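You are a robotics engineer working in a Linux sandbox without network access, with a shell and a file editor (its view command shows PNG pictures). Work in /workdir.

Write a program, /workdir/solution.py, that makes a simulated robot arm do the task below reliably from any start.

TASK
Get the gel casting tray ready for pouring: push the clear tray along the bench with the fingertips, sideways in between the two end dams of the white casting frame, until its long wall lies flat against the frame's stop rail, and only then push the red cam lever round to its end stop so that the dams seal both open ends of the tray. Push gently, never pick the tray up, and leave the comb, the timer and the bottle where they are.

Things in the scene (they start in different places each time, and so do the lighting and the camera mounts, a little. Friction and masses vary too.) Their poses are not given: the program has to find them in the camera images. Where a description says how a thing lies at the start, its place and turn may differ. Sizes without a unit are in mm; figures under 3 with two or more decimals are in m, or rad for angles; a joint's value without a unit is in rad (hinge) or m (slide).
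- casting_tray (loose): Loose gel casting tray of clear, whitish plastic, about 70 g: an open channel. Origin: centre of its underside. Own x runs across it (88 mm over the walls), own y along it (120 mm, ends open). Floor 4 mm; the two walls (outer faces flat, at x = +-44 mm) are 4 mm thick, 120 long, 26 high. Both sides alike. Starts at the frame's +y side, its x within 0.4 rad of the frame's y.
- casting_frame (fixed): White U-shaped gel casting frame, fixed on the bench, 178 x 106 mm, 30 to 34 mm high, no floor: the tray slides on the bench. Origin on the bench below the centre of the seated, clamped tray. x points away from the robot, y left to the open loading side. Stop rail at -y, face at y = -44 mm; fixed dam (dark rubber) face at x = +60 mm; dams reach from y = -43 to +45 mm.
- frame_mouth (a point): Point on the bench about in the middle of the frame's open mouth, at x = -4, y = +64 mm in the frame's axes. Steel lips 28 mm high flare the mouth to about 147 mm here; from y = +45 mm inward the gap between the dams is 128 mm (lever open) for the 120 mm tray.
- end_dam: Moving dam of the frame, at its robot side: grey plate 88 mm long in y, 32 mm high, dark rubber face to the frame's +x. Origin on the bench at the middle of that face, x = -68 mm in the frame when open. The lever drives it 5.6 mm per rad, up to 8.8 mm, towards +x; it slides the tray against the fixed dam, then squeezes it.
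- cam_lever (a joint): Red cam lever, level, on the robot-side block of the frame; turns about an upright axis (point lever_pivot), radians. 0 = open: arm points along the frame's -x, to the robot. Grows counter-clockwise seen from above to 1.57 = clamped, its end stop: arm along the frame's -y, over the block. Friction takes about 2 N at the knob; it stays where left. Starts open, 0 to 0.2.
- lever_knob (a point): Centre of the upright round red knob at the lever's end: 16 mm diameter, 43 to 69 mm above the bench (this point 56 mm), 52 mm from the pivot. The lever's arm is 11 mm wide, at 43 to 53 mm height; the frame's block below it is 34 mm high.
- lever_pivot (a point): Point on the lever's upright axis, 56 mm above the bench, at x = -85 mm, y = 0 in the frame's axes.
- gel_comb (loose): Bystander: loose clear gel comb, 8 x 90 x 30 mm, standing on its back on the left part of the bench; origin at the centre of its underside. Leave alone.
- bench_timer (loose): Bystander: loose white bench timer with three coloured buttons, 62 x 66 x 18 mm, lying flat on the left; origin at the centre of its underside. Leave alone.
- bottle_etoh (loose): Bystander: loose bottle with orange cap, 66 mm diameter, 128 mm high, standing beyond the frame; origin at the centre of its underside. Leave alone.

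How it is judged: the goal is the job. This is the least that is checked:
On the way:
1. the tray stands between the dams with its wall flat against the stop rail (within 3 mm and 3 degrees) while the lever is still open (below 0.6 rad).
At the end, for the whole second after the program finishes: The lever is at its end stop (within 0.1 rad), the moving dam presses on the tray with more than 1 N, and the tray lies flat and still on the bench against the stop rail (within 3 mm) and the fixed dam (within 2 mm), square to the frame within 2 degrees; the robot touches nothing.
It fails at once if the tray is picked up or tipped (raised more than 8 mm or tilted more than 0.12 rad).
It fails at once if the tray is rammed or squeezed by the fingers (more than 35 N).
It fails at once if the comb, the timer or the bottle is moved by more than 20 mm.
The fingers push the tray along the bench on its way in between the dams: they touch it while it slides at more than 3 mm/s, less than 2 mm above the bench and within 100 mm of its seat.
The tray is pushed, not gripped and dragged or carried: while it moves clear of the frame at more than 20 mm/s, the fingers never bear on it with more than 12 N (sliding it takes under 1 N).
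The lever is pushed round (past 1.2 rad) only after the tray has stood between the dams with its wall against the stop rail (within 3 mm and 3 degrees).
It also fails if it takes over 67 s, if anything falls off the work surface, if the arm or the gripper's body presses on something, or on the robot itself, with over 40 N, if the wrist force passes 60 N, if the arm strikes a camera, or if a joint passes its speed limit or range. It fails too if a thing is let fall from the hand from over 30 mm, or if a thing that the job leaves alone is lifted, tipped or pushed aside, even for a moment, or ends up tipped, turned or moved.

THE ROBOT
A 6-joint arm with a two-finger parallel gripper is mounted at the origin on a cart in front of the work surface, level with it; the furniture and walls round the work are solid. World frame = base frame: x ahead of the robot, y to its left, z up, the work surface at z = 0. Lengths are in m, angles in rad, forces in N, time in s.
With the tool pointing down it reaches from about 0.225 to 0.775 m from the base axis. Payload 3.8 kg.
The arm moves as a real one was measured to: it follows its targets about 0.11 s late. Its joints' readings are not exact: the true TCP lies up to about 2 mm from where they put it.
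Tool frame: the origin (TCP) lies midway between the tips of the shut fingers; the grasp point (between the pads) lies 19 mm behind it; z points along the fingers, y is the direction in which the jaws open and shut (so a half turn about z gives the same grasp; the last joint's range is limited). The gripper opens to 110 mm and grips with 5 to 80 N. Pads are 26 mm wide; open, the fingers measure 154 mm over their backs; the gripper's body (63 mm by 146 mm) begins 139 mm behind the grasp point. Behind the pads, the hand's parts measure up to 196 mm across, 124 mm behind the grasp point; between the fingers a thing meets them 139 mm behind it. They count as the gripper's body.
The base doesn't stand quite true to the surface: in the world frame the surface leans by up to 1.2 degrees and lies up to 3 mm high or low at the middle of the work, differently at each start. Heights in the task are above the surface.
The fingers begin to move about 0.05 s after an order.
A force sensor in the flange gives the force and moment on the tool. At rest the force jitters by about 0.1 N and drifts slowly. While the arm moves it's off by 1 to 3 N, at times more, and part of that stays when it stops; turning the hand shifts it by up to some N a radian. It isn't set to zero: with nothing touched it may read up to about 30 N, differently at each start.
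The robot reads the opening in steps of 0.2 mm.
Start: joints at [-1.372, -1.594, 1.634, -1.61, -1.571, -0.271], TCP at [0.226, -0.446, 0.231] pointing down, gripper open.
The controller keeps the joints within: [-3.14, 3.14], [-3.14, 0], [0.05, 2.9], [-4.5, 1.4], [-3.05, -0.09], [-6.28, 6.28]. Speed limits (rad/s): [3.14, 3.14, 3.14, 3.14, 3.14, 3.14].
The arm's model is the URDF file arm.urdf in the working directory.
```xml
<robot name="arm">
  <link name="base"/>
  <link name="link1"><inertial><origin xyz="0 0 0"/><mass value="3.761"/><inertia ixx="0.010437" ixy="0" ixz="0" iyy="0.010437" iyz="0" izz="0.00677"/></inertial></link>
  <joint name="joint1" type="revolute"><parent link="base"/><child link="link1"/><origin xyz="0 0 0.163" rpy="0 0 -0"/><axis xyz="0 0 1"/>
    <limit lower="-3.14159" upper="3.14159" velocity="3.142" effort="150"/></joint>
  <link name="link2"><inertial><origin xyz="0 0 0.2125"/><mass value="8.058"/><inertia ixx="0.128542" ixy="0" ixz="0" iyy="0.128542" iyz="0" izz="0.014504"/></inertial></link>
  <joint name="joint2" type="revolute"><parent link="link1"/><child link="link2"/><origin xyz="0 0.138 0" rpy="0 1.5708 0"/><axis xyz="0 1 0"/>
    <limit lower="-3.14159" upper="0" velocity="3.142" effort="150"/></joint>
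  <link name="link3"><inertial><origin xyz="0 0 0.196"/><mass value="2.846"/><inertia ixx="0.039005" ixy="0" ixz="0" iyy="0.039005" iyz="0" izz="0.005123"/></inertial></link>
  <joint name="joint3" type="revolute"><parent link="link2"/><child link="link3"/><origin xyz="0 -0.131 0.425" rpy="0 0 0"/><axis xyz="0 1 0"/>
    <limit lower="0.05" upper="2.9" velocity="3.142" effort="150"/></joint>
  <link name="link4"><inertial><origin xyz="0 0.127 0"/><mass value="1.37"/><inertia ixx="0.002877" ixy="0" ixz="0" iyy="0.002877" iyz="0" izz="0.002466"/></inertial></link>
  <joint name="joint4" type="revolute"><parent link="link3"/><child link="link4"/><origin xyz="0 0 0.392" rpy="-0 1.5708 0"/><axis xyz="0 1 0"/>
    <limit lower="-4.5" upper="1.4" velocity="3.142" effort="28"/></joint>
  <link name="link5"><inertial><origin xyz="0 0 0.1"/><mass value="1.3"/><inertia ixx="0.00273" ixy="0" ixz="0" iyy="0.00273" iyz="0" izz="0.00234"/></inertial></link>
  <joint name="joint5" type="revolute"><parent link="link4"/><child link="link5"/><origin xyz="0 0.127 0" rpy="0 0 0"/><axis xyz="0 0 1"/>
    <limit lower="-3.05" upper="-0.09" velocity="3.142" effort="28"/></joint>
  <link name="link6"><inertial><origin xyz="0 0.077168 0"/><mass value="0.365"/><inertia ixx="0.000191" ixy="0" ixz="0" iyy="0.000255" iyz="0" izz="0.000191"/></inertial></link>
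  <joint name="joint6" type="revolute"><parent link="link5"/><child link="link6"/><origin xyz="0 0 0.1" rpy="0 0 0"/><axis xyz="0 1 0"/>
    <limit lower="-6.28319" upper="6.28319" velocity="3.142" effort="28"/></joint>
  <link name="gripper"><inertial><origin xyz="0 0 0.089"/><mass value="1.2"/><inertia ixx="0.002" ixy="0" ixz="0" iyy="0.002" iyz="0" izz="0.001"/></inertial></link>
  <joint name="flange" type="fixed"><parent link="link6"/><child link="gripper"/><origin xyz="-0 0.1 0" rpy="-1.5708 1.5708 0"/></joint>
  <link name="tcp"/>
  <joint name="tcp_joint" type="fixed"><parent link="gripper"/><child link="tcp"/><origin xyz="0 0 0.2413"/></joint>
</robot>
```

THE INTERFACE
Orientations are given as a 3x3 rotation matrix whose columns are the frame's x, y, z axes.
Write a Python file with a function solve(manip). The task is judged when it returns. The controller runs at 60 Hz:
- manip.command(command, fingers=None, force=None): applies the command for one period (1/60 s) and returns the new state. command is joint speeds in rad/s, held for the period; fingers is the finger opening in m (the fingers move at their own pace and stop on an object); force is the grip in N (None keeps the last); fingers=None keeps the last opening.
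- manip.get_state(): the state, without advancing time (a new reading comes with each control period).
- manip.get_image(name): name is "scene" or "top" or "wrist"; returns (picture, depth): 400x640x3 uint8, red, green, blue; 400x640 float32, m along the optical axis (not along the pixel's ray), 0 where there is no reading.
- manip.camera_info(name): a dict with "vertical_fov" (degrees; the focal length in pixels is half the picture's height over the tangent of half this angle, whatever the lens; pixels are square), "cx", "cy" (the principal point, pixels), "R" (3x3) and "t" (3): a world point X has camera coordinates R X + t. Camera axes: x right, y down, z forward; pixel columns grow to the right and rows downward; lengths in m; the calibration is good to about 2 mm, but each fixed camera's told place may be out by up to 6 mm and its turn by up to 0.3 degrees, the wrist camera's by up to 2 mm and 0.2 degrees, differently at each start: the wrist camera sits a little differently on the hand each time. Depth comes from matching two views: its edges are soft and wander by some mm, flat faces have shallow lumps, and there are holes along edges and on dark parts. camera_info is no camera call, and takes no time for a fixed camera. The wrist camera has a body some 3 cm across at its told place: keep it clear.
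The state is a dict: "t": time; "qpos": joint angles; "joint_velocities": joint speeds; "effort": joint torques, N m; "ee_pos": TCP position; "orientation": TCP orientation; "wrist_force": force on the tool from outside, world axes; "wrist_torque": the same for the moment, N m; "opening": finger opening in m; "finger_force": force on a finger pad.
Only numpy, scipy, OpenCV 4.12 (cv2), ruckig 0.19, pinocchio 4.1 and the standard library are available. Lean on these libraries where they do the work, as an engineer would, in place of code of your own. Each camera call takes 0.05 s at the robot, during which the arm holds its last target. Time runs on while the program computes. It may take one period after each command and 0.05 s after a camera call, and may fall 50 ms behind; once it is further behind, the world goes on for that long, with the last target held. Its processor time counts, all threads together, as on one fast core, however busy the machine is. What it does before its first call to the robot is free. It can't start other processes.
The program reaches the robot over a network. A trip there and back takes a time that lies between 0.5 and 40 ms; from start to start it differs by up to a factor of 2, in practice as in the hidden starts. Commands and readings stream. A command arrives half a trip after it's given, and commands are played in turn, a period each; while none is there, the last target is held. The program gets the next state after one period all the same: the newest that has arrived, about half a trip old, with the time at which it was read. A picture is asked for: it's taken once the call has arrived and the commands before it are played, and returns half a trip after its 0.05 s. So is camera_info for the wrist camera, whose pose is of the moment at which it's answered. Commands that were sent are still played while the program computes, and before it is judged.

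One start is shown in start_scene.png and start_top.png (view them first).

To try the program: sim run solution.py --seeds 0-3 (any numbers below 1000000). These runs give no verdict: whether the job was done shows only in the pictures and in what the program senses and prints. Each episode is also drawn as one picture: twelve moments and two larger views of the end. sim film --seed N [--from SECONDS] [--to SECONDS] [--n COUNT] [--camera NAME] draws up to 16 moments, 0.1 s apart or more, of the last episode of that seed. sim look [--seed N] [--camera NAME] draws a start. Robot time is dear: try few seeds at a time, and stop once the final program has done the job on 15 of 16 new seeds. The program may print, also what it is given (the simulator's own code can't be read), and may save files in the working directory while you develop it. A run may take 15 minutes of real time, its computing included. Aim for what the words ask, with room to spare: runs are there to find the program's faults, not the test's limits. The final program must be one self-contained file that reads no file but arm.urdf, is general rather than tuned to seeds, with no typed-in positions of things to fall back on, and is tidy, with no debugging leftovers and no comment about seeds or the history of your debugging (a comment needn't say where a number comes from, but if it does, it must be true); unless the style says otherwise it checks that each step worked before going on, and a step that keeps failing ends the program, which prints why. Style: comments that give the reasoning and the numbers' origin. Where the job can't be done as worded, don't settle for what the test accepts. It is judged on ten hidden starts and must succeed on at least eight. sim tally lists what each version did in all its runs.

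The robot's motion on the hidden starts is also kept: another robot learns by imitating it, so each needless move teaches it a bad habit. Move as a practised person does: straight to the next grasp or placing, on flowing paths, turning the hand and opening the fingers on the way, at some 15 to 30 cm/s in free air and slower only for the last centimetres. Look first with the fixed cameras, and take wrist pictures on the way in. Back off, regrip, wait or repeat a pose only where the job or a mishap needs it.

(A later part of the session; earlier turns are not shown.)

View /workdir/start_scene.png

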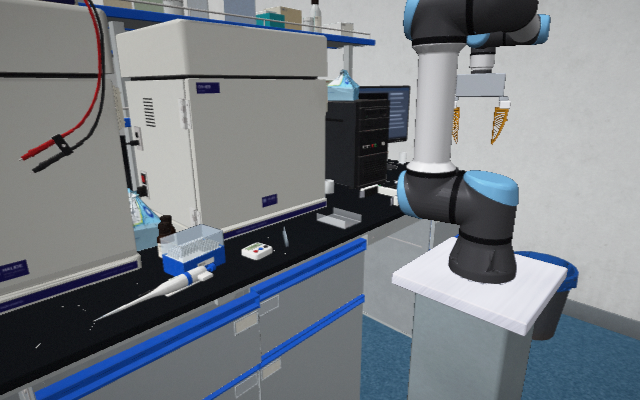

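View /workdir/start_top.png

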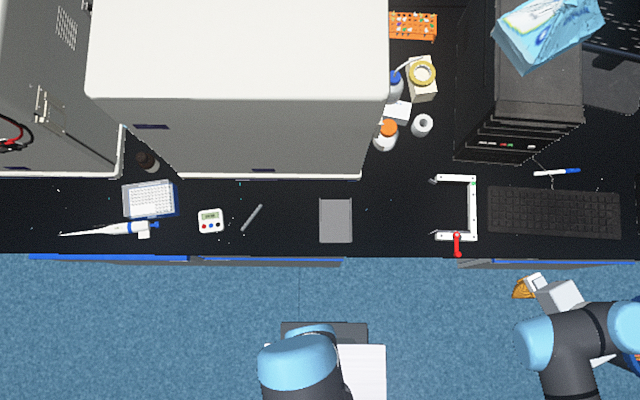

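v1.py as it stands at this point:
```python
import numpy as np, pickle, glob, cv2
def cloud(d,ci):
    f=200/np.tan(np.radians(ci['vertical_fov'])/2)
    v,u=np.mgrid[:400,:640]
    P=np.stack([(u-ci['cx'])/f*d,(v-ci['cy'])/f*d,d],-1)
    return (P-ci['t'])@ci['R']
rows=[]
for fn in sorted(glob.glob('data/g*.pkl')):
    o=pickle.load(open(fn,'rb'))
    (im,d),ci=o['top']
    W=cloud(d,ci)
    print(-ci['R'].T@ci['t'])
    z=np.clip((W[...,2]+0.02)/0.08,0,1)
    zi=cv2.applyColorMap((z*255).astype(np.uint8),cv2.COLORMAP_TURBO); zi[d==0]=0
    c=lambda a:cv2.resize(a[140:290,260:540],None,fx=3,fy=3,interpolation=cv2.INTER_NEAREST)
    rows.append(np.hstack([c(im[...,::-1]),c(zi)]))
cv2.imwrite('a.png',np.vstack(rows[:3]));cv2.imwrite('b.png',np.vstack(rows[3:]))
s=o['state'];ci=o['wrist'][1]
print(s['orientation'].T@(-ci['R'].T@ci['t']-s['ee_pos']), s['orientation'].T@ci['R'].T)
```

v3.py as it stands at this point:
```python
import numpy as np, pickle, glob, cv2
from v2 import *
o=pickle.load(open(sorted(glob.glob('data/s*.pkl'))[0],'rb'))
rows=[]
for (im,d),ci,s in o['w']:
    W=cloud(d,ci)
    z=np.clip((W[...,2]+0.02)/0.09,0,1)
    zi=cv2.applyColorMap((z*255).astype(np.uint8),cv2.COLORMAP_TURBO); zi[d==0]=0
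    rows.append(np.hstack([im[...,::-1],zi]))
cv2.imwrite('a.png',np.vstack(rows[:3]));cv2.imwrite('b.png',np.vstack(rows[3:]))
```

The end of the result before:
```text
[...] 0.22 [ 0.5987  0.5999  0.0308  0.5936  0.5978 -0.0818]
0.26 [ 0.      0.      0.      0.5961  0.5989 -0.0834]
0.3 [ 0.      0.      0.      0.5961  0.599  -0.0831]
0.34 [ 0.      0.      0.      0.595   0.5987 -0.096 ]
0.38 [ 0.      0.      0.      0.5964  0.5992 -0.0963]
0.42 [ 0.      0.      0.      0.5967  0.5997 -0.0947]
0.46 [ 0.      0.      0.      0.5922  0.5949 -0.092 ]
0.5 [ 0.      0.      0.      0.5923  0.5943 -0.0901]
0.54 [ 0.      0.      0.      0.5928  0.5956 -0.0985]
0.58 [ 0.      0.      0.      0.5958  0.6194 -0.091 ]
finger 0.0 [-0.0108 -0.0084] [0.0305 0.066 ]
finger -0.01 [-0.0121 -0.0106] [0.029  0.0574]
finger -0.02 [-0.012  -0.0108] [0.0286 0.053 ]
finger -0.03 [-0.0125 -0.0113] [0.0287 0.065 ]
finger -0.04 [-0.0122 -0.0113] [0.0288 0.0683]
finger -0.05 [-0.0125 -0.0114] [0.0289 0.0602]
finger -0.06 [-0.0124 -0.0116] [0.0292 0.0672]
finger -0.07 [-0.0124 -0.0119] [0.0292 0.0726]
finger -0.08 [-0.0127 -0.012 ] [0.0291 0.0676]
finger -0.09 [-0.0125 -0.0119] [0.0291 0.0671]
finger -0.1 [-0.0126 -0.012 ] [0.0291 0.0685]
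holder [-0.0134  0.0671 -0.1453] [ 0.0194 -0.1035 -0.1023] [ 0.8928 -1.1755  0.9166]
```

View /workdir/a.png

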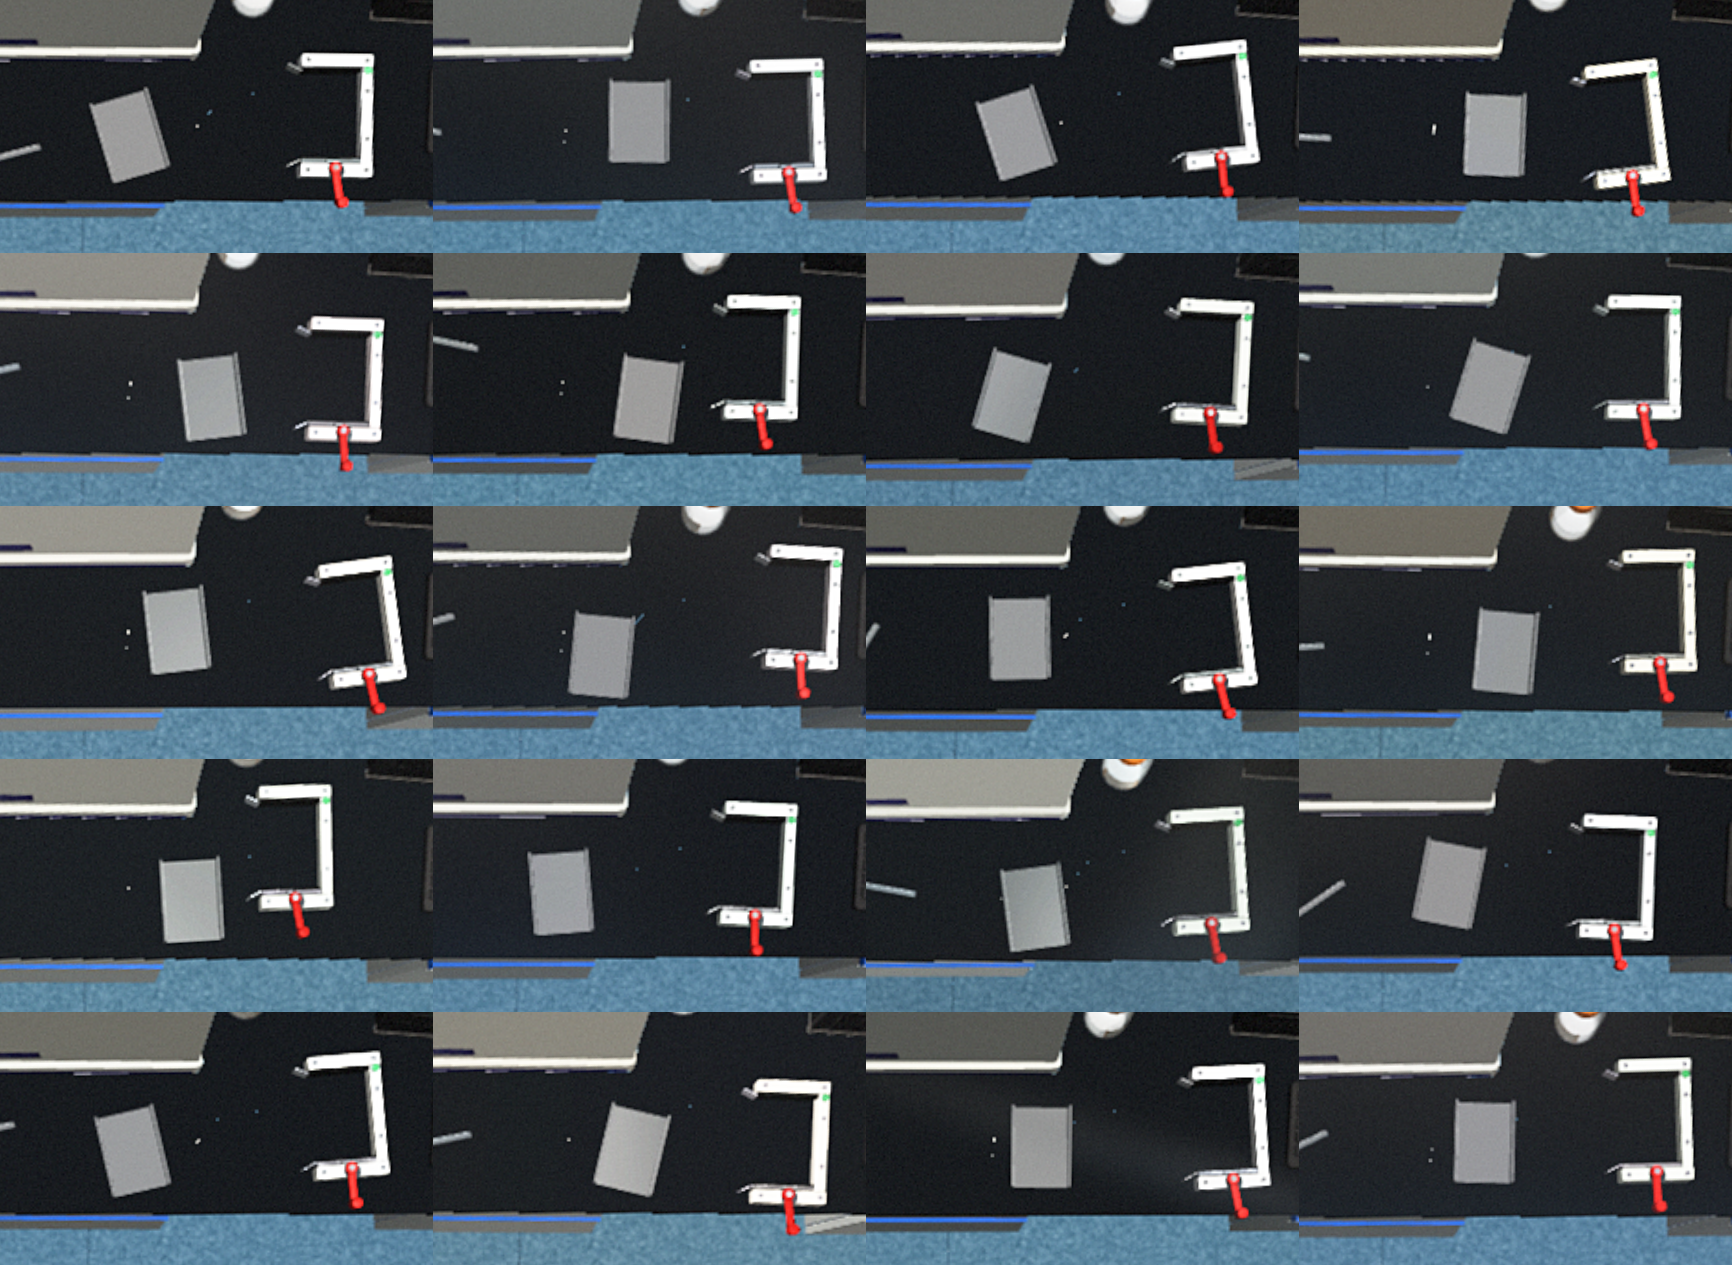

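```bash
cd /workdir; cat > perc.py <<'E'
import cv2
import numpy as np
from scipy.ndimage import map_coordinates
from scipy.optimize import least_squares

class Failure(Exception):
    pass

def rot2(angle):
    c, s = np.cos(angle), np.sin(angle)
    return np.array([[c, -s], [s, c]])

def place(pose, points):
    return np.asarray(points) @ rot2(pose[2]).T + pose[:2]

def local(pose, points):
    return (np.asarray(points) - pose[:2]) @ rot2(pose[2])

def relative(base, pose):
    return np.r_[local(base, pose[:2]), pose[2] - base[2]]

def compose(base, pose):
    return np.r_[place(base, pose[:2]), base[2] + pose[2]]

class View:
    def __init__(self, picture, depth, info, R, t):
        self.picture, self.depth, self.R, self.t = picture, depth, R, t
        self.focal = picture.shape[0] / 2 / np.tan(np.radians(info["vertical_fov"]) / 2)
        self.centre = np.array([info["cx"], info["cy"]])
        self.eye = -R.T @ t
        self.white = picture.min(axis=2).astype(np.float32)

    def project(self, points):
        cam = points @ self.R.T + self.t
        return cam[..., :2] / cam[..., 2:] * self.focal + self.centre

    def rays(self, pixels):
        xy = (pixels - self.centre) / self.focal
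        return np.concatenate([xy, np.ones_like(xy[..., :1])], axis=-1) @ self.R

    def cloud(self, stride):
        v, u = np.nonzero(self.depth[::stride, ::stride])
        v, u = v * stride, u * stride
        return self.eye + self.rays(np.c_[u, v]) * self.depth[v, u, None]

    def on_plane(self, pixels, bench, height):
        rays = self.rays(pixels)
        normal = np.r_[-bench[:2], 1]
        reach = (bench[2] + height - self.eye @ normal) / (rays @ normal)
        return (self.eye + rays * reach[..., None])[..., :2]

def lift(bench, xy, height):
    z = xy @ bench[:2] + bench[2] + height
    return np.concatenate([xy, z[..., None]], axis=-1)

def fit_bench(view, stride):
    pts = view.cloud(stride)
    pts = pts[(abs(pts[:, 2]) < 0.02) & (np.hypot(pts[:, 0], pts[:, 1]) > 0.3)& (np.hypot(pts[:, 0], pts[:, 1]) < 0.775)]
    A = np.c_[pts[:, :2], np.ones(len(pts))]
    keep = np.ones(len(pts), bool)
    for band in (0.008, 0.005, 0.003, 0.002, 0.002):
        plane = np.linalg.lstsq(A[keep], pts[keep, 2], rcond=None)[0]
        keep = abs(A @ plane - pts[:, 2]) < band
    return plane

def outline(*faces):
    """faces: (start, end, low, high); the body lies to the left of start->end."""
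    rows = []
    for a, b, low, high in faces:
        a, b = np.array(a, float), np.array(b, float)
        length = np.linalg.norm(b - a)
        for p in np.linspace(a, b, int(length / 3) + 1):
            rows.append([*p / 1000, (b - a)[1] / length, (a - b)[0] / length, low / 1000, high / 1000])
    return np.array(rows)

FRAME_OUTLINE = outline(
    ((84, -55), (84, 40), 0, 34), ((81, 45), (69, 45), 0, 34), ((66, 40), (66, -38), 34, 34),
    ((-94, 40), (-94, 16), 0, 34), ((-94, -22), (-94, -55), 0, 34), ((-79, 45), (-91, 45), 0, 34),
    ((-70, -59), (60, -59), 0, 30))
TRAY_OUTLINE = outline(
    ((60, -30), (60, 30), 0, 4), ((-60, 30), (-60, -30), 0, 4),
    ((55, 44), (-55, 44), 0, 26), ((-55, -44), (55, -44), 0, 26))

def edges(view, bench, model, pose, reach):
    xy, normal = place(pose, model[:, :2]), model[:, 2:4] @ rot2(pose[2]).T
    facing = np.sum((view.eye[:2] - xy) * normal, axis=1) > 0
    height = np.where(facing, model[:, 4], model[:, 5])
    pixel = view.eye[2] / view.focal
    step = pixel / 2
    n = int(reach / step) + 4
    offsets = np.arange(-n, n + 1) * step
    line = xy[:, None] + offsets[:, None] * normal[:, None]
    px = view.project(lift(bench, line, height[:, None]))
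    profile = map_coordinates(view.white, [px[..., 1], px[..., 0]], order=1, cval=np.nan)
    drop = np.nan_to_num(profile[:, :-2] - profile[:, 2:])
    peak = np.argmax(drop[:, 3:-3], axis=1) + 3
    window = peak[:, None] + np.arange(-3, 4)
    weight = np.take_along_axis(drop, window, axis=1).clip(0) + 1e-6
    shift = np.sum(weight * offsets[window + 1], axis=1) / weight.sum(axis=1)
    good = (weight.sum(axis=1) > 60) & np.isfinite(profile).all(axis=1)
    return xy + shift[:, None] * normal, good

def fit_outline(view, bench, model, guess, reaches=(0.012, 0.004), stiff=0.0):
    pose = guess
    for reach in reaches:
        found, good = edges(view, bench, model, pose, reach)
        m, found = model[good], found[good]
        def misfit(p):
            return np.r_[np.sum((local(p, found) - m[:, :2]) * m[:, 2:4], axis=1), 0.01 * (p - guess)]
        fit = least_squares(misfit, pose, loss="soft_l1", f_scale=0.0007, xtol=1e-4, x_scale=[1,1,10])
        pose = fit.x
    res=np.full(len(model),np.nan);res[good]=fit.fun[:-3]
    return pose, res

def red_mask(view):
    r, g, b = np.moveaxis(view.picture.astype(np.int16), 2, 0)
    return (r > 70) & (r > 2.2 * g) & (r > 2.2 * b)

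def blobs(mask, least):
    count, labels, stats, _ = cv2.connectedComponentsWithStats(mask.astype(np.uint8))
    for i in np.nonzero(stats[1:, 4] >= least)[0] + 1:
        x, y, w, h = stats[i, :4]
        v, u = np.nonzero(labels[y:y + h, x:x + w] == i)
        yield np.c_[u + x, v + y]

def find_box(view, bench, mask, height, size, tolerance):
    for px in blobs(mask, 200):
        if len(px) > 5000: continue
        d = view.depth[px[:, 1], px[:, 0]]
        if not (d>0).any(): continue
        pts = view.eye + view.rays(px[d > 0]) * d[d > 0, None]
        if abs(np.median(pts[:, 2] - lift(bench, pts[:, :2], height)[:, 2])) > 0.012:
            continue
        xy = view.on_plane(px, bench, height)
        centre, sides, angle = cv2.minAreaRect(xy.astype(np.float32) * 1000)
        angle = np.radians(angle) + (np.pi / 2 if sides[0] < sides[1] else 0)
        error = np.abs(np.sort(sides)[::-1] / 1000 - size).max()
        if error < tolerance:
            yield error, np.r_[np.array(centre) / 1000, (angle + np.pi / 2) % np.pi - np.pi / 2], len(px) * (np.median(d) / view.focal) ** 2 / np.prod(size)
E
cat > t1.py <<'E'
import pickle,glob,time
from perc import *
np.set_printoptions(precision=3,suppress=True,linewidth=170)
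def mk(o): (im,d),ci=o[:2]; return View(im,d,ci,ci['R'],ci['t'])
def top(o):
    v=mk(o['top']);b=fit_bench(v,3)
    fr=[c for th in (100,130,160,190) for c in find_box(v,b,v.picture.max(axis=2)>th,.032,(.178,.106),.1)]
    tr=[c for th in (70,) for c in find_box(v,b,v.white>th,.008,(.12,.088),.02)]
    fr=[c for c in fr if .25<c[2]<.6]
    f=min(fr,key=lambda c:c[0]);t=min(tr,key=lambda c:c[0])
    return v,b,f,t
allp=[]
if __name__=='__main__':
  for fn in sorted(glob.glob('data/g*.pkl')):
    o=pickle.load(open(fn,'rb'));t0=time.time()
    v,b,f,t=top(o)
    F,rf=fit_outline(v,b,FRAME_OUTLINE,compose(f[1],np.array([.005,.007,0])))
    T,rt=fit_outline(v,b,TRAY_OUTLINE,t[1])
    print(fn[-10:-4],F,T,'rel',relative(F,T)+[.004,0,0],'err %.3f %.2f %.3f %.2f'%(f[0],f[2],t[0],t[2]),np.nanstd(rf).round(4),np.nanstd(rt).round(4),round(time.time()-t0,2))
    allp.append(np.r_[F,T])
  np.save('poses.npy',allp)
  for fn in sorted(glob.glob('data/s*.pkl')):
    o=pickle.load(open(fn,'rb'));v,b,f,t=top(o)
    F,rf=fit_outline(v,b,FRAME_OUTLINE,compose(f[1],np.array([.005,.007,0])));T,rt=fit_outline(v,b,TRAY_OUTLINE,t[1])
    def rep(M,r):
        k=np.r_[0,np.nonzero(np.linalg.norm(np.diff(M[:,:2],axis=0),axis=1)>.005)[0]+1,len(M)]
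        return np.array([np.nanmedian(r[a:c]) for a,c in zip(k,k[1:])]).round(5)*1000
    print('top',F*1000,rep(FRAME_OUTLINE,rf),T*1000,rep(TRAY_OUTLINE,rt))
    for n in range(5):
        v=mk(o['w'][n]);t0=time.time();b=fit_bench(v,6)
        M,G=(FRAME_OUTLINE,F) if n<3 else (TRAY_OUTLINE,T)
        P,r=fit_outline(v,b,M,G);print(n,P*1000,rep(M,r),round(time.time()-t0,3))
E
python t1.py
```

```text
159978 [ 0.493 -0.35   0.07 ] [ 0.473 -0.044 -0.255] rel [ 0.006  0.307 -0.325] err 0.047 0.37 0.005 1.06 0.0008 0.0003 0.22
160082 [ 0.525 -0.281 -0.04 ] [ 0.486 -0.028 -0.289] rel [-0.044  0.251 -0.25 ] err 0.001 0.28 0.006 1.04 0.0013 0.0003 0.2
160305 [ 0.488 -0.252  0.154] [ 0.481 -0.092 -0.225] rel [ 0.022  0.159 -0.379] err 0.048 0.35 0.005 1.04 0.0006 0.0003 0.16
163129 [ 0.532 -0.309 -0.063] [0.479 0.019 0.403] rel [-0.069  0.323  0.466] err 0.005 0.27 0.006 1.06 0.001 0.0003 0.16
169361 [ 0.46  -0.26   0.001] [ 0.475 -0.083 -0.32 ] rel [ 0.02   0.177 -0.321] err 0.045 0.38 0.006 1.04 0.0006 0.0004 0.17
169585 [ 0.465 -0.256  0.047] [ 0.469 -0.017  0.089] rel [0.019 0.239 0.042] err 0.049 0.37 0.005 1.04 0.001 0.0004 0.17
398290 [ 0.48  -0.292 -0.006] [0.475 0.006 0.288] rel [-0.003  0.297  0.294] err 0.045 0.37 0.004 1.04 0.0009 0.0003 0.17
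398465 [ 0.499 -0.318  0.028] [ 0.496 -0.107 -0.009] rel [ 0.007  0.21  -0.037] err 0.003 0.27 0.004 1.04 0.0011 0.0003 0.17
398467 [ 0.494 -0.312  0.115] [ 0.478 -0.025  0.308] rel [0.022 0.287 0.193] err 0.045 0.36 0.005 1.04 0.0006 0.0002 0.18
398496 [ 0.466 -0.28   0.121] [ 0.476 -0.092 -0.034] rel [ 0.037  0.186 -0.155] err 0.047 0.37 0.004 1.05 0.0007 0.0003 0.16
405774 [ 0.466 -0.306 -0.025] [ 0.463 -0.116  0.116] rel [-0.004  0.189  0.141] err 0.045 0.36 0.005 1.06 0.001 0.0003 0.2
405873 [ 0.495 -0.279 -0.024] [ 0.459 -0.121 -0.134] rel [-0.036  0.157 -0.11 ] err 0.044 0.39 0.003 1.04 0.0008 0.0002 0.18
405914 [ 0.518 -0.308 -0.051] [ 0.465 -0.017 -0.278] rel [-0.063  0.287 -0.227] err 0.001 0.26 0.005 1.04 0.0012 0.0003 0.15
405939 [ 0.524 -0.303 -0.003] [ 0.477 -0.085 -0.304] rel [-0.043  0.219 -0.301] err 0.001 0.27 0.005 1.04 0.001 0.0003 0.19
412382 [ 0.478 -0.331  0.136] [ 0.492 -0.064  0.11 ] rel [ 0.054  0.263 -0.026] err 0.047 0.37 0.006 1.05 0.0007 0.0002 0.17
413132 [ 0.5   -0.343 -0.042] [ 0.455 -0.052 -0.091] rel [-0.053  0.288 -0.05 ] err 0.044 0.39 0.004 1.05 0.0008 0.0004 0.16
414061 [ 0.47  -0.308  0.113] [ 0.479 -0.029  0.019] rel [ 0.045  0.276 -0.095] err 0.046 0.32 0.004 1.04 0.0005 0.0005 0.17
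414475 [ 0.524 -0.328  0.024] [ 0.461 -0.109 -0.09 ] rel [-0.054  0.221 -0.113] err 0.001 0.26 0.005 1.06 0.0013 0.0003 0.16
418983 [ 0.522 -0.235  0.023] [ 0.469 -0.087  0.063] rel [-0.046  0.149  0.041] err 0.044 0.36 0.004 1.06 0.0007 0.0002 0.19
420182 [ 0.523 -0.277 -0.037] [0.479 0.008 0.078] rel [-0.051  0.283  0.115] err 0.004 0.27 0.005 1.04 0.0014 0.0004 0.18
421596 [ 0.483 -0.299  0.064] [ 0.455 -0.052  0.128] rel [-0.008  0.248  0.063] err 0.046 0.34 0.013 1.05 0.0009 0.0003 0.18
422636 [ 0.504 -0.264 -0.034] [ 0.491 -0.024 -0.19 ] rel [-0.017  0.24  -0.156] err 0.002 0.27 0.004 1.05 0.001 0.0003 0.18
425327 [ 0.499 -0.311  0.086] [0.471 0.002 0.229] rel [0.003 0.314 0.143] err 0.048 0.33 0.004 1.05 0.0007 0.0003 0.17
425933 [ 0.459 -0.321 -0.041] [ 0.472 -0.096 -0.236] rel [ 0.008  0.226 -0.194] err 0.045 0.43 0.005 1.05 0.0014 0.0003 0.17
427677 [ 0.482 -0.337  0.059] [ 0.477 -0.062 -0.01 ] rel [ 0.016  0.275 -0.069] err 0.046 0.38 0.003 1.05 0.0007 0.0005 0.17
429010 [ 0.492 -0.32   0.031] [ 0.484 -0.077 -0.021] rel [ 0.004  0.244 -0.053] err 0.044 0.38 0.005 1.05 0.0004 0.0003 0.19
top [ 524.759 -281.082  -39.582] [ 0.02 -0.86  1.15 -2.71 -2.87  0.78  0.03] [ 486.418  -28.122 -289.388] [ 0.1  -0.01  0.55  0.52]
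0 [ 517.249 -279.828  -36.43 ] [-0.24  0.67 -0.01 -0.36 -0.38  0.65  0.12] 0.025
1 [ 517.204 -280.03   -36.426] [-0.31  0.43  0.05 -0.84 -0.88  0.42  0.08] 0.021
2 [ 516.672 -280.347  -35.761] [-0.16  0.39  0.28 -0.88 -0.84  0.28  0.05] 0.022
3 [ 478.975  -28.09  -284.974] [-0.1  -0.11 -0.16 -0.16] 0.026
4 [ 479.114  -28.21  -284.423] [-0.16 -0.18 -0.21 -0.22] 0.023
top [ 488.059 -251.96   154.254] [-0.15   nan   nan   nan   nan   nan -0.02] [ 481.191  -92.304 -224.751] [-0.02 -0.03  0.38  0.3 ]
0 [ 492.679 -257.519  157.051] [ 0.05  0.43   nan   nan   nan   nan -0.  ] 0.016
1 [ 491.211 -258.115  157.215] [-0.04  0.13   nan   nan   nan   nan -0.02] 0.021
2 [ 492.961 -257.848  154.301] [-0.06   nan   nan   nan   nan   nan -0.  ] 0.023
3 [ 484.524 -101.641 -218.205] [-0.11 -0.1  -0.04   nan] 0.021
4 [ 484.46  -102.275 -217.774] [-0.15 -0.1   0.     nan] 0.031
/workdir/t1.py:27: RuntimeWarning: All-NaN slice encountered
  return np.array([np.nanmedian(r[a:c]) for a,c in zip(k,k[1:])]).round(5)*1000
```

```bash
cd /workdir; python - <<'E'
s=open('perc.py').read()
s=s[:s.index('def blobs')]
s=s.replace('''    ((84, -55), (84, 40), 0, 34), ((81, 45), (69, 45), 0, 34), ((66, 40), (66, -38), 34, 34),
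    ((-94, 40), (-94, 16), 0, 34), ((-94, -22), (-94, -55), 0, 34), ((-79, 45), (-91, 45), 0, 34),
    ((-70, -59), (60, -59), 0, 30))''','''    ((84, -54), (84, 43), np.nan, 34), ((-94, 43), (-94, 16), np.nan, 34), ((-94, -22), (-94, -54), np.nan, 34),
    ((-70, -58), (60, -58), np.nan, 30))''')
s+='''
def search(view, bench, boxes, height, turns):
    cell = 0.003
    xs, ys = np.arange(0.225, 0.775, cell), np.arange(-0.6, 0.6, cell)
    grid = np.stack(np.meshgrid(xs, ys, indexing="ij"), axis=-1)
    px = view.project(lift(bench, grid, height)).astype(np.float32)
    plan = cv2.remap(view.white, px, None, cv2.INTER_LINEAR)
    ticks = np.arange(-36, 37) * cell
    patch = np.stack(np.meshgrid(ticks, ticks, indexing="ij"), axis=-1)
    best = (-1, None)
    for turn in turns:
        p = patch @ rot2(turn) * 1000
        shape = np.any([(p[..., 0] > x0) & (p[..., 0] < x1) & (p[..., 1] > y0) & (p[..., 1] < y1) for x0, x1, y0, y1 in boxes], axis=0).astype(np.uint8)
        i,j,h,w = np.array(cv2.boundingRect(cv2.dilate(shape,np.ones((9,9)))))[[1,0,3,2]]
        _, score, _, (col, row) = cv2.minMaxLoc(cv2.matchTemplate(plan, shape[i:i+h,j:j+w].astype(np.float32), cv2.TM_CCOEFF_NORMED))
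        if score > best[0]:
            best = (score, np.array([xs[0] + (row + 36 - i) * cell, ys[0] + (col + 36 - j) * cell, turn]))
    return best
FRAME_BOXES=[(66,84,-58,46),(-94,-76,-58,46),(-76,66,-58,-44)]
TRAY_BOXES=[(-60,60,-44,44)]
'''
open('perc.py','w').write(s)
s=open('t1.py').read()
a=s.index("    fr=[c for th");b=s.index("    return v,b,f,t")
s=s[:a]+"    f=search(v,b,FRAME_BOXES,.032,np.arange(-.4,.41,.08));t=search(v,b,TRAY_BOXES,.01,f[1][2]+np.arange(-.6,.61,.12))\n"+s[b:]
s=s.replace("compose(f[1],np.array([.005,.007,0]))","f[1]").replace("'err %.3f %.2f %.3f %.2f'%(f[0],f[2],t[0],t[2])","'%.2f %.2f'%(f[0],t[0])")
open('t1.py','w').write(s)
E
OMP_NUM_THREADS=1 python t1.py
```

```text
159978 [ 0.521 -0.349  0.071] [ 0.473 -0.044 -0.255] rel [-0.022  0.308 -0.325] 0.84 0.96 0.0003 0.0003 0.16
160082 [ 0.525 -0.282 -0.038] [ 0.486 -0.028 -0.289] rel [-0.044  0.252 -0.251] 0.83 0.97 0.0002 0.0003 0.11
160305 [ 0.515 -0.249  0.149] [ 0.481 -0.092 -0.225] rel [-0.007  0.16  -0.374] 0.88 0.97 0.0003 0.0003 0.1
163129 [ 0.532 -0.31  -0.065] [0.479 0.019 0.403] rel [-0.07   0.324  0.468] 0.83 0.97 0.0002 0.0003 0.12
169361 [ 0.488 -0.261 -0.002] [ 0.475 -0.083 -0.32 ] rel [-0.009  0.178 -0.317] 0.85 0.96 0.0003 0.0004 0.17
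169585 [ 0.492 -0.256  0.044] [ 0.469 -0.017  0.089] rel [-0.008  0.24   0.045] 0.84 0.97 0.0003 0.0004 0.15
398290 [ 0.508 -0.293 -0.007] [0.475 0.006 0.288] rel [-0.031  0.298  0.295] 0.86 0.96 0.0002 0.0003 0.1
398465 [ 0.499 -0.319  0.025] [ 0.496 -0.107 -0.009] rel [ 0.006  0.211 -0.034] 0.85 0.95 0.0003 0.0003 0.14
398467 [ 0.522 -0.31   0.11 ] [ 0.478 -0.025  0.308] rel [-0.008  0.288  0.198] 0.84 0.97 0.0003 0.0002 0.12
398496 [ 0.494 -0.278  0.112] [ 0.476 -0.092 -0.034] rel [ 0.007  0.187 -0.146] 0.85 0.95 0.0003 0.0003 0.15
405774 [ 0.494 -0.307 -0.033] [ 0.463 -0.116  0.116] rel [-0.033  0.19   0.149] 0.83 0.96 0.0003 0.0003 0.14
405873 [ 0.522 -0.281 -0.026] [ 0.459 -0.121 -0.134] rel [-0.064  0.158 -0.108] 0.85 0.96 0.0002 0.0002 0.13
405914 [ 0.518 -0.309 -0.052] [ 0.465 -0.017 -0.278] rel [-0.064  0.288 -0.227] 0.84 0.96 0.0003 0.0003 0.14
405939 [ 0.524 -0.304 -0.005] [ 0.477 -0.085 -0.304] rel [-0.044  0.219 -0.299] 0.87 0.96 0.0003 0.0003 0.13
412382 [ 0.505 -0.328  0.134] [ 0.492 -0.064  0.11 ] rel [ 0.026  0.264 -0.023] 0.84 0.94 0.0003 0.0002 0.12
413132 [ 0.529 -0.345 -0.048] [ 0.455 -0.052 -0.091] rel [-0.084  0.289 -0.043] 0.83 0.95 0.0003 0.0004 0.15
414061 [ 0.497 -0.306  0.108] [ 0.479 -0.029  0.019] rel [ 0.016  0.277 -0.089] 0.84 0.94 0.0003 0.0005 0.23
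414475 [ 0.524 -0.329  0.021] [ 0.461 -0.109 -0.09 ] rel [-0.054  0.221 -0.111] 0.88 0.95 0.0003 0.0003 0.14
418983 [ 0.549 -0.235  0.026] [ 0.469 -0.087  0.064] rel [-0.073  0.15   0.038] 0.84 0.94 0.0003 0.0002 0.13
420182 [ 0.524 -0.278 -0.04 ] [0.479 0.008 0.078] rel [-0.052  0.284  0.118] 0.84 0.95 0.0003 0.0004 0.14
421596 [ 0.51  -0.298  0.057] [ 0.455 -0.052  0.128] rel [-0.037  0.249  0.07 ] 0.88 0.93 0.0003 0.0003 0.13
422636 [ 0.504 -0.265 -0.036] [ 0.491 -0.024 -0.19 ] rel [-0.017  0.241 -0.153] 0.84 0.96 0.0003 0.0003 0.14
425327 [ 0.526 -0.309  0.08 ] [0.471 0.002 0.229] rel [-0.026  0.315  0.149] 0.85 0.96 0.0003 0.0003 0.12
425933 [ 0.485 -0.323 -0.044] [ 0.472 -0.096 -0.236] rel [-0.02   0.227 -0.192] 0.79 0.96 0.0003 0.0003 0.12
427677 [ 0.51  -0.337  0.053] [ 0.477 -0.062 -0.01 ] rel [-0.014  0.276 -0.063] 0.84 0.94 0.0003 0.0005 0.14
429010 [ 0.518 -0.32   0.024] [ 0.484 -0.077 -0.021] rel [-0.024  0.244 -0.045] 0.85 0.94 0.0003 0.0003 0.13
top [ 524.758 -282.127  -38.047] [-0.03   nan   nan -0.02] [ 486.418  -28.123 -289.428] [ 0.11 -0.01  0.55  0.53]
0 [ 517.214 -280.946  -36.772] [-0.26 -0.38 -0.38  0.  ] 0.015
1 [ 517.226 -281.111  -36.907] [-0.38 -0.81 -0.83  0.  ] 0.02
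2 [ 516.814 -281.43   -36.664] [-0.34 -0.64 -0.65 -0.01] 0.017
3 [ 478.975  -28.09  -284.974] [-0.1  -0.11 -0.16 -0.16] 0.016
4 [ 479.114  -28.21  -284.423] [-0.16 -0.18 -0.21 -0.22] 0.013
top [ 515.396 -248.768  149.329] [-0.08   nan   nan -0.01] [ 481.191  -92.304 -224.726] [-0.02 -0.03  0.37  0.3 ]
0 [ 518.823 -254.435  153.934] [-0.24 -0.21 -0.38 -0.01] 0.02
1 [ 518.564 -254.813  154.105] [-0.32 -0.63 -0.64  0.01] 0.024
2 [ 518.114 -254.949  154.088] [-0.22 -0.4  -0.52 -0.01] 0.019
3 [ 484.524 -101.641 -218.204] [-0.11 -0.1  -0.04   nan] 0.016
4 [ 484.46  -102.275 -217.774] [-0.15 -0.1   0.     nan] 0.021
/workdir/t1.py:24: RuntimeWarning: All-NaN slice encountered
  return np.array([np.nanmedian(r[a:c]) for a,c in zip(k,k[1:])]).round(5)*1000
```

```bash
cd /workdir; (cat perc.py; cat <<'E'
import pinocchio as pin, pickle, time
np.set_printoptions(precision=1,suppress=True,linewidth=170)
m=pin.buildModelFromUrdf('arm.urdf');D=m.createData();FR=m.getFrameId('tcp')
def rot(y):
    c,s=np.cos(y),np.sin(y); return np.array([[c,s,0],[s,-c,0],[0,0,-1.]])
def ik(q,p):
    T=pin.SE3(rot(p[3]),np.array(p[:3]))
    for _ in range(3):
        pin.framesForwardKinematics(m,D,q)
        e=pin.log(D.oMf[FR].actInv(T)).vector
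        q=q+np.linalg.solve(pin.computeFrameJacobian(m,D,q,FR),e)
    return q
def solve(manip):
    log=[];pics=[]
    def view(n):
        im,d=manip.get_image(n);ci=manip.camera_info(n);pics.append(((im,d),ci,manip.get_state()));return View(im,d,ci,ci['R'],ci['t'])
    v=view('top');b=fit_bench(v,3)
    F=fit_outline(v,b,FRAME_OUTLINE,search(v,b,FRAME_BOXES,.032,np.arange(-.4,.41,.08))[1])[0]
    T=fit_outline(v,b,TRAY_OUTLINE,search(v,b,TRAY_BOXES,.01,np.arange(-.6,.61,.12))[1])[0]
    s=manip.get_state();q=s['qpos'].copy();R=s['orientation']
    p=np.r_[s['ee_pos'],np.arctan2(R[1,0],R[0,0])]
    def run(f,dur,wait=15):
        nonlocal q,p
        n=int(dur*60)
        for i in range(1,n+wait):
            u=min(i/n,1);u=u*u*(3-2*u);c=f(u)
            q2=ik(q,c);s=manip.command((q2-q)*60,fingers=.066);q=q2
            log.append(np.r_[s['t'],c,s['ee_pos'],s['wrist_force']])
        p=c
    def go(g,dur,wait=15):
        a=p.copy();run(lambda u:a+(g-a)*u,dur,wait)
    def hand(T,back,h): return np.r_[lift(b,place(T,[0,back]),np.array(h)),T[2]+np.pi/2]
    go(hand(T,.075,.10),2.5,0);go(hand(T,.075,.05),.5)
    v=view('wrist');b=fit_bench(v,6);T=fit_outline(v,b,TRAY_OUTLINE,T)[0]
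    go(hand(T,.068,.007),.6,0)
    for dist,crab,turn in [(0,0,0),(.015,0,0),(.02,.3,0),(.02,-.3,0),(.02,-.5,0),(.02,.7,0),(.015,0,0),(.02,0,.1),(.02,0,-.16),(.02,0,.25),(.02,0,0)]:
        T0=T.copy();f=lambda u:compose(T0,np.r_[rot2(turn*u/2)@[crab*dist*u,-dist*u],turn*u])
        run(lambda u:hand(f(u),.057,.007),.5);T=f(1)
        v=view('wrist');M=fit_outline(v,b,TRAY_OUTLINE,T)[0];print(dist,crab,turn,relative(T,M)*1000)
        T=compose(T,np.array([0,0,0.]))
    pickle.dump((log,pics),open('data/e%d.pkl'%(time.time()*1000),'wb'))
E
) > exp.py; sim run exp.py --seeds 8; sim run exp.py --seeds 16;sim run exp.py --seeds 22
```

```text
seed 8: stopped at 9.91 s: the force at the wrist passed 60 N (9.91 s, 0.05 s of it while the program computed)
  peaks (forces smoothed over 0.04 s; joint_speed as a share of its limit): {'wrist_N': 61.07, 'joint_speed': 0.32}
  printed:
    0 0 0 [ 0.  -0.2  1.5]
    0.015 0 0 [-0.1  0.5 -2.4]
    0.02 0.3 0 [-0.1  0.5 -1.8]
    0.02 -0.3 0 [-0.1  0.5 -1.8]
    0.02 -0.5 0 [ 0.8  0.5 -1.8]
    0.02 0.7 0 [-2.5  0.5 -1.8]
    0.015 0 0 [ 5.3  2.3 -8.7]
seed 8 drawn, picture: /workdir/pics/film_29_8.png
1 run
seed 16: ran (14.12 s, 0.06 s of it while the program computed)
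  peaks (forces smoothed over 0.04 s; joint_speed as a share of its limit): {'wrist_N': 3.22, 'joint_speed': 0.34}
  printed:
    0 0 0 [ 0.  -0.2 -0.6]
    0.015 0 0 [-0.1  1.1 -2.3]
    0.02 0.3 0 [-0.2  1.1 -2.2]
    0.02 -0.3 0 [-0.1  1.1 -2.1]
    0.02 -0.5 0 [ 0.5  1.1 -2. ]
    0.02 0.7 0 [-4.4  1.2 -2.4]
    0.015 0 0 [-4.4  1.2 -2. ]
    0.02 0 0.1 [-4.4  1.2 -2.1]
    0.02 0 -0.16 [-4.3  1.1 -1.1]
    0.02 0 0.25 [-4.4  1.1 -2.5]
    0.02 0 0 [-9.   1.2 -1.7]
seed 16 drawn, picture: /workdir/pics/film_30_16.png
1 run
seed 22: ran (14.02 s)
  peaks (forces smoothed over 0.04 s; joint_speed as a share of its limit): {'wrist_N': 3.14, 'joint_speed': 0.32}
  printed:
    0 0 0 [-0.1 -0.1  0.1]
    0.015 0 0 [-0.   0.5 -0. ]
    0.02 0.3 0 [-0.1  0.5  0. ]
    0.02 -0.3 0 [-0.1  0.5  0.1]
    0.02 -0.5 0 [0.7 0.5 0. ]
    0.02 0.7 0 [-3.5  0.5  0.3]
    0.015 0 0 [-3.5  0.5  0.3]
    0.02 0 0.1 [-3.5  0.5 -0. ]
    0.02 0 -0.16 [-3.4  0.5  1. ]
    0.02 0 0.25 [-3.5  0.5 -0.5]
    0.02 0 0 [-3.4  0.5  0.5]
seed 22 drawn, picture: /workdir/pics/film_31_22.png
1 run
```

View /workdir/pics/film_29_8.png

```bash
cd /workdir; cat > t2.py <<'E'
import pickle,glob,numpy as np,cv2
np.set_printoptions(precision=4,suppress=True,linewidth=170)
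fs=sorted(glob.glob('data/e*.pkl'));print(fs)
log,pics=pickle.load(open(fs[0],'rb'));L=np.array(log)
i=np.argmin(abs(L[:,0]-6.3));print(L[i:i+60][:,[0,2,6,8,9,10]])
cv2.imwrite('a.png',np.vstack([np.hstack([pics[k][0][0][...,::-1] for k in r]) for r in ((1,3),(-2,-1))]))
E
python t2.py
```

View /workdir/a.png

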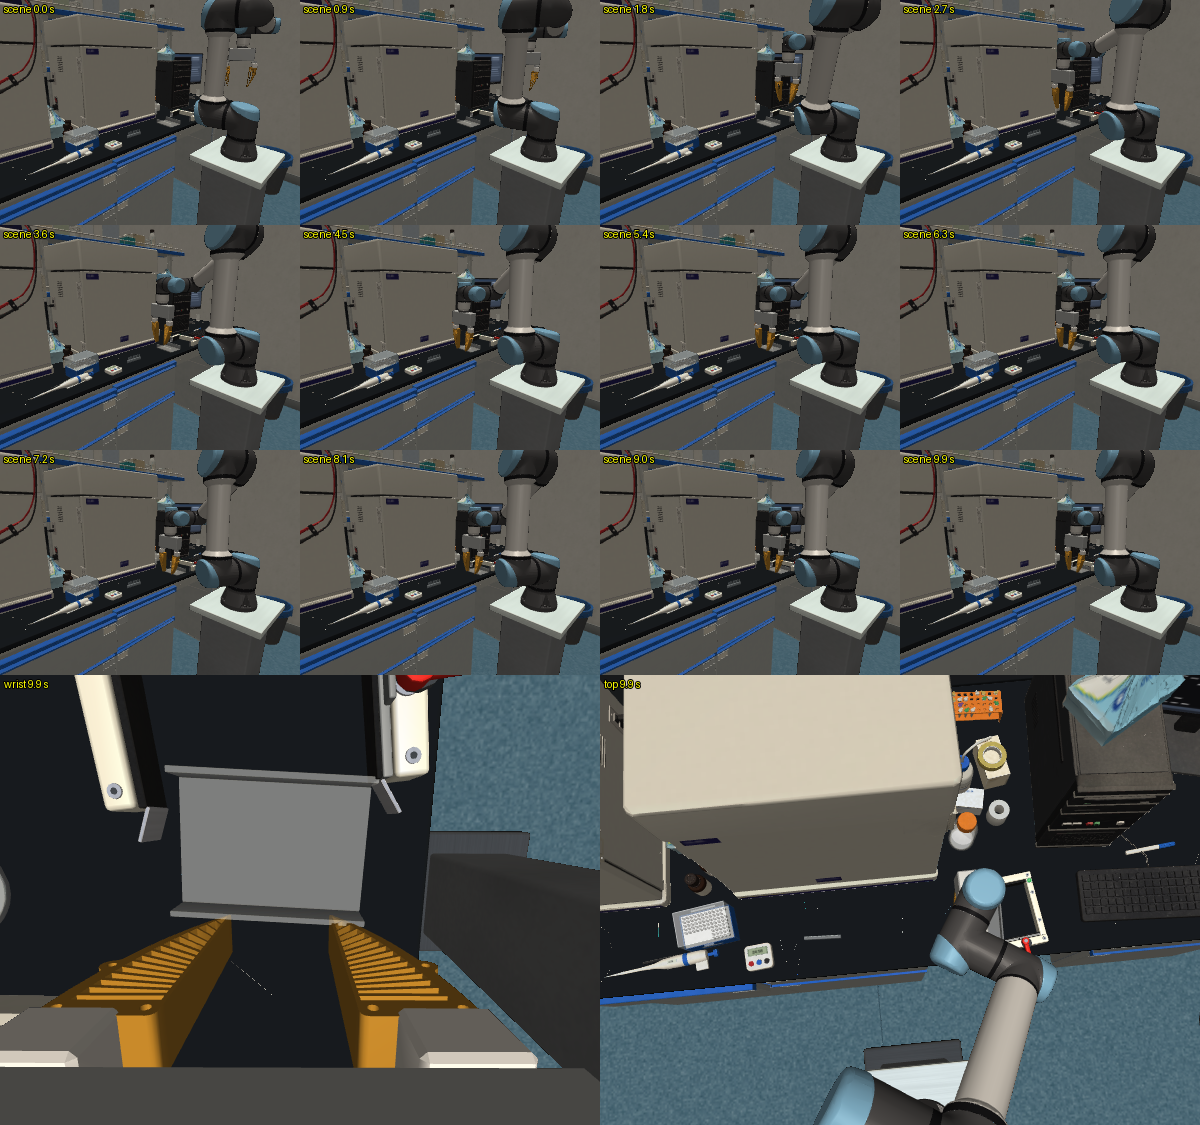

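```text
['data/e1799222661192.pkl', 'data/e1799222701341.pkl']
[[ 6.2667 -0.0006 -0.0006  0.6493 -0.0841  3.2672]
 [ 6.35   -0.0007 -0.0006  0.5615 -0.0828  3.1785]
 [ 6.3667 -0.0009 -0.0006  0.6738 -0.1301  3.2635]
 [ 6.3833 -0.0012 -0.0006  0.6776 -0.0625  3.248 ]
 [ 6.4    -0.0016 -0.0006  0.7001  0.0954  3.2399]
 [ 6.4167 -0.0021 -0.0006  0.8665  0.0912  2.9372]
 [ 6.4333 -0.0027 -0.0007  1.0754 -0.0562  3.1773]
 [ 6.45   -0.0034 -0.0009  1.0914 -0.0405  3.2946]
 [ 6.4667 -0.0041 -0.0011  1.3651  0.0899  3.1202]
 [ 6.4833 -0.005  -0.0014  1.5099  0.1968  2.8114]
 [ 6.5    -0.0058 -0.0018  2.5081  0.2738  2.765 ]
 [ 6.5167 -0.0067 -0.0023  2.0368 -0.0122  3.2521]
 [ 6.5333 -0.0077 -0.0028  1.4758  0.3385  2.7929]
 [ 6.55   -0.0087 -0.0034  1.5318  0.4381  3.0211]
 [ 6.5667 -0.0097 -0.0041  0.5803  1.0612  3.1572]
 [ 6.5833 -0.0107 -0.0049  1.2264  0.7633  2.9627]
 [ 6.6    -0.0117 -0.0057  0.8777 -0.7563  2.8542]
 [ 6.6167 -0.0127 -0.0066  0.5571 -0.6398  2.1173]
 [ 6.6333 -0.0137 -0.0075  1.1932 -0.1128  1.9387]
 [ 6.65   -0.0146 -0.0084  2.0374 -0.6247  2.0496]
 [ 6.6667 -0.0155 -0.0093  1.6432 -0.1282  2.8608]
 [ 6.6833 -0.0164 -0.0103  1.8759 -0.275   2.7729]
 [ 6.7    -0.0172 -0.0112  1.4467 -0.4185  2.6873]
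 [ 6.7167 -0.018  -0.0122  0.98   -0.0898  2.9596]
 [ 6.7333 -0.0186 -0.0131  0.735  -0.1884  2.9374]
 [ 6.75   -0.0192 -0.0141  1.0402 -1.3919  2.7901]
 [ 6.7667 -0.0198 -0.015   1.5089 -1.2973  2.757 ]
 [ 6.7833 -0.0202 -0.0158  1.2075 -0.7111  2.7575]
 [ 6.8    -0.0205 -0.0166  1.5241 -0.9768  3.0776]
 [ 6.8167 -0.0207 -0.0173  1.0265 -0.5636  3.269 ]
 [ 6.8333 -0.0207 -0.018   1.0378 -1.076   3.2655]
 [ 6.85   -0.0207 -0.0186  0.9479 -0.8165  3.1267]
 [ 6.8667 -0.0207 -0.0191  1.1484 -0.7783  3.0546]
 [ 6.8833 -0.0207 -0.0195  1.2573 -0.807   3.4   ]
 [ 6.9    -0.0207 -0.0199  1.2779 -0.8516  3.5404]
 [ 6.9167 -0.0207 -0.0201  1.4556 -0.8002  4.0453]
 [ 6.9333 -0.0207 -0.0203  0.9453 -0.7     4.0129]
 [ 6.95   -0.0207 -0.0204  1.4175 -0.7082  4.23  ]
 [ 6.9667 -0.0207 -0.0205  1.5013 -0.4031  4.1207]
 [ 6.9833 -0.0207 -0.0206  1.4817 -0.3032  4.1311]
 [ 7.     -0.0207 -0.0206  1.7029 -0.3867  3.7396]
 [ 7.0167 -0.0207 -0.0207  1.7017 -0.3691  3.7245]
 [ 7.0333 -0.0207 -0.0207  1.6318 -0.3286  3.7217]
 [ 7.05   -0.0207 -0.0207  1.6203 -0.3811  3.6984]
 [ 7.0667 -0.0207 -0.0207  1.449  -0.3257  3.6508]
 [ 7.1583 -0.0208 -0.0207  1.7164 -0.3918  3.7353]
 [ 7.175  -0.021  -0.0207  1.5872 -0.2565  3.7604]
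 [ 7.1917 -0.0213 -0.0207  1.7116 -0.3356  3.5349]
 [ 7.2083 -0.0217 -0.0207  1.5717 -0.2365  3.7511]
 [ 7.225  -0.0222 -0.0208  1.9026 -0.2463  3.4085]
 [ 7.2417 -0.0228 -0.0209  1.6229 -0.1336  3.4738]
 [ 7.2583 -0.0235 -0.021   2.0019 -0.4057  3.2524]
 [ 7.275  -0.0243 -0.0212  1.685  -0.0788  2.9725]
 [ 7.2917 -0.0251 -0.0215  1.9738 -0.2331  3.2639]
 [ 7.3083 -0.026  -0.0219  2.14   -0.1988  2.7037]
 [ 7.325  -0.0269 -0.0224  1.8128 -0.4098  3.1675]
 [ 7.3417 -0.0279 -0.023   1.2796  0.2894  3.2017]
 [ 7.3583 -0.0288 -0.0236  1.6211  0.2133  3.1127]
 [ 7.375  -0.0298 -0.0243  1.9873 -0.3099  3.22  ]
 [ 7.3917 -0.0308 -0.025   1.6681 -0.0534  3.1867]]
```

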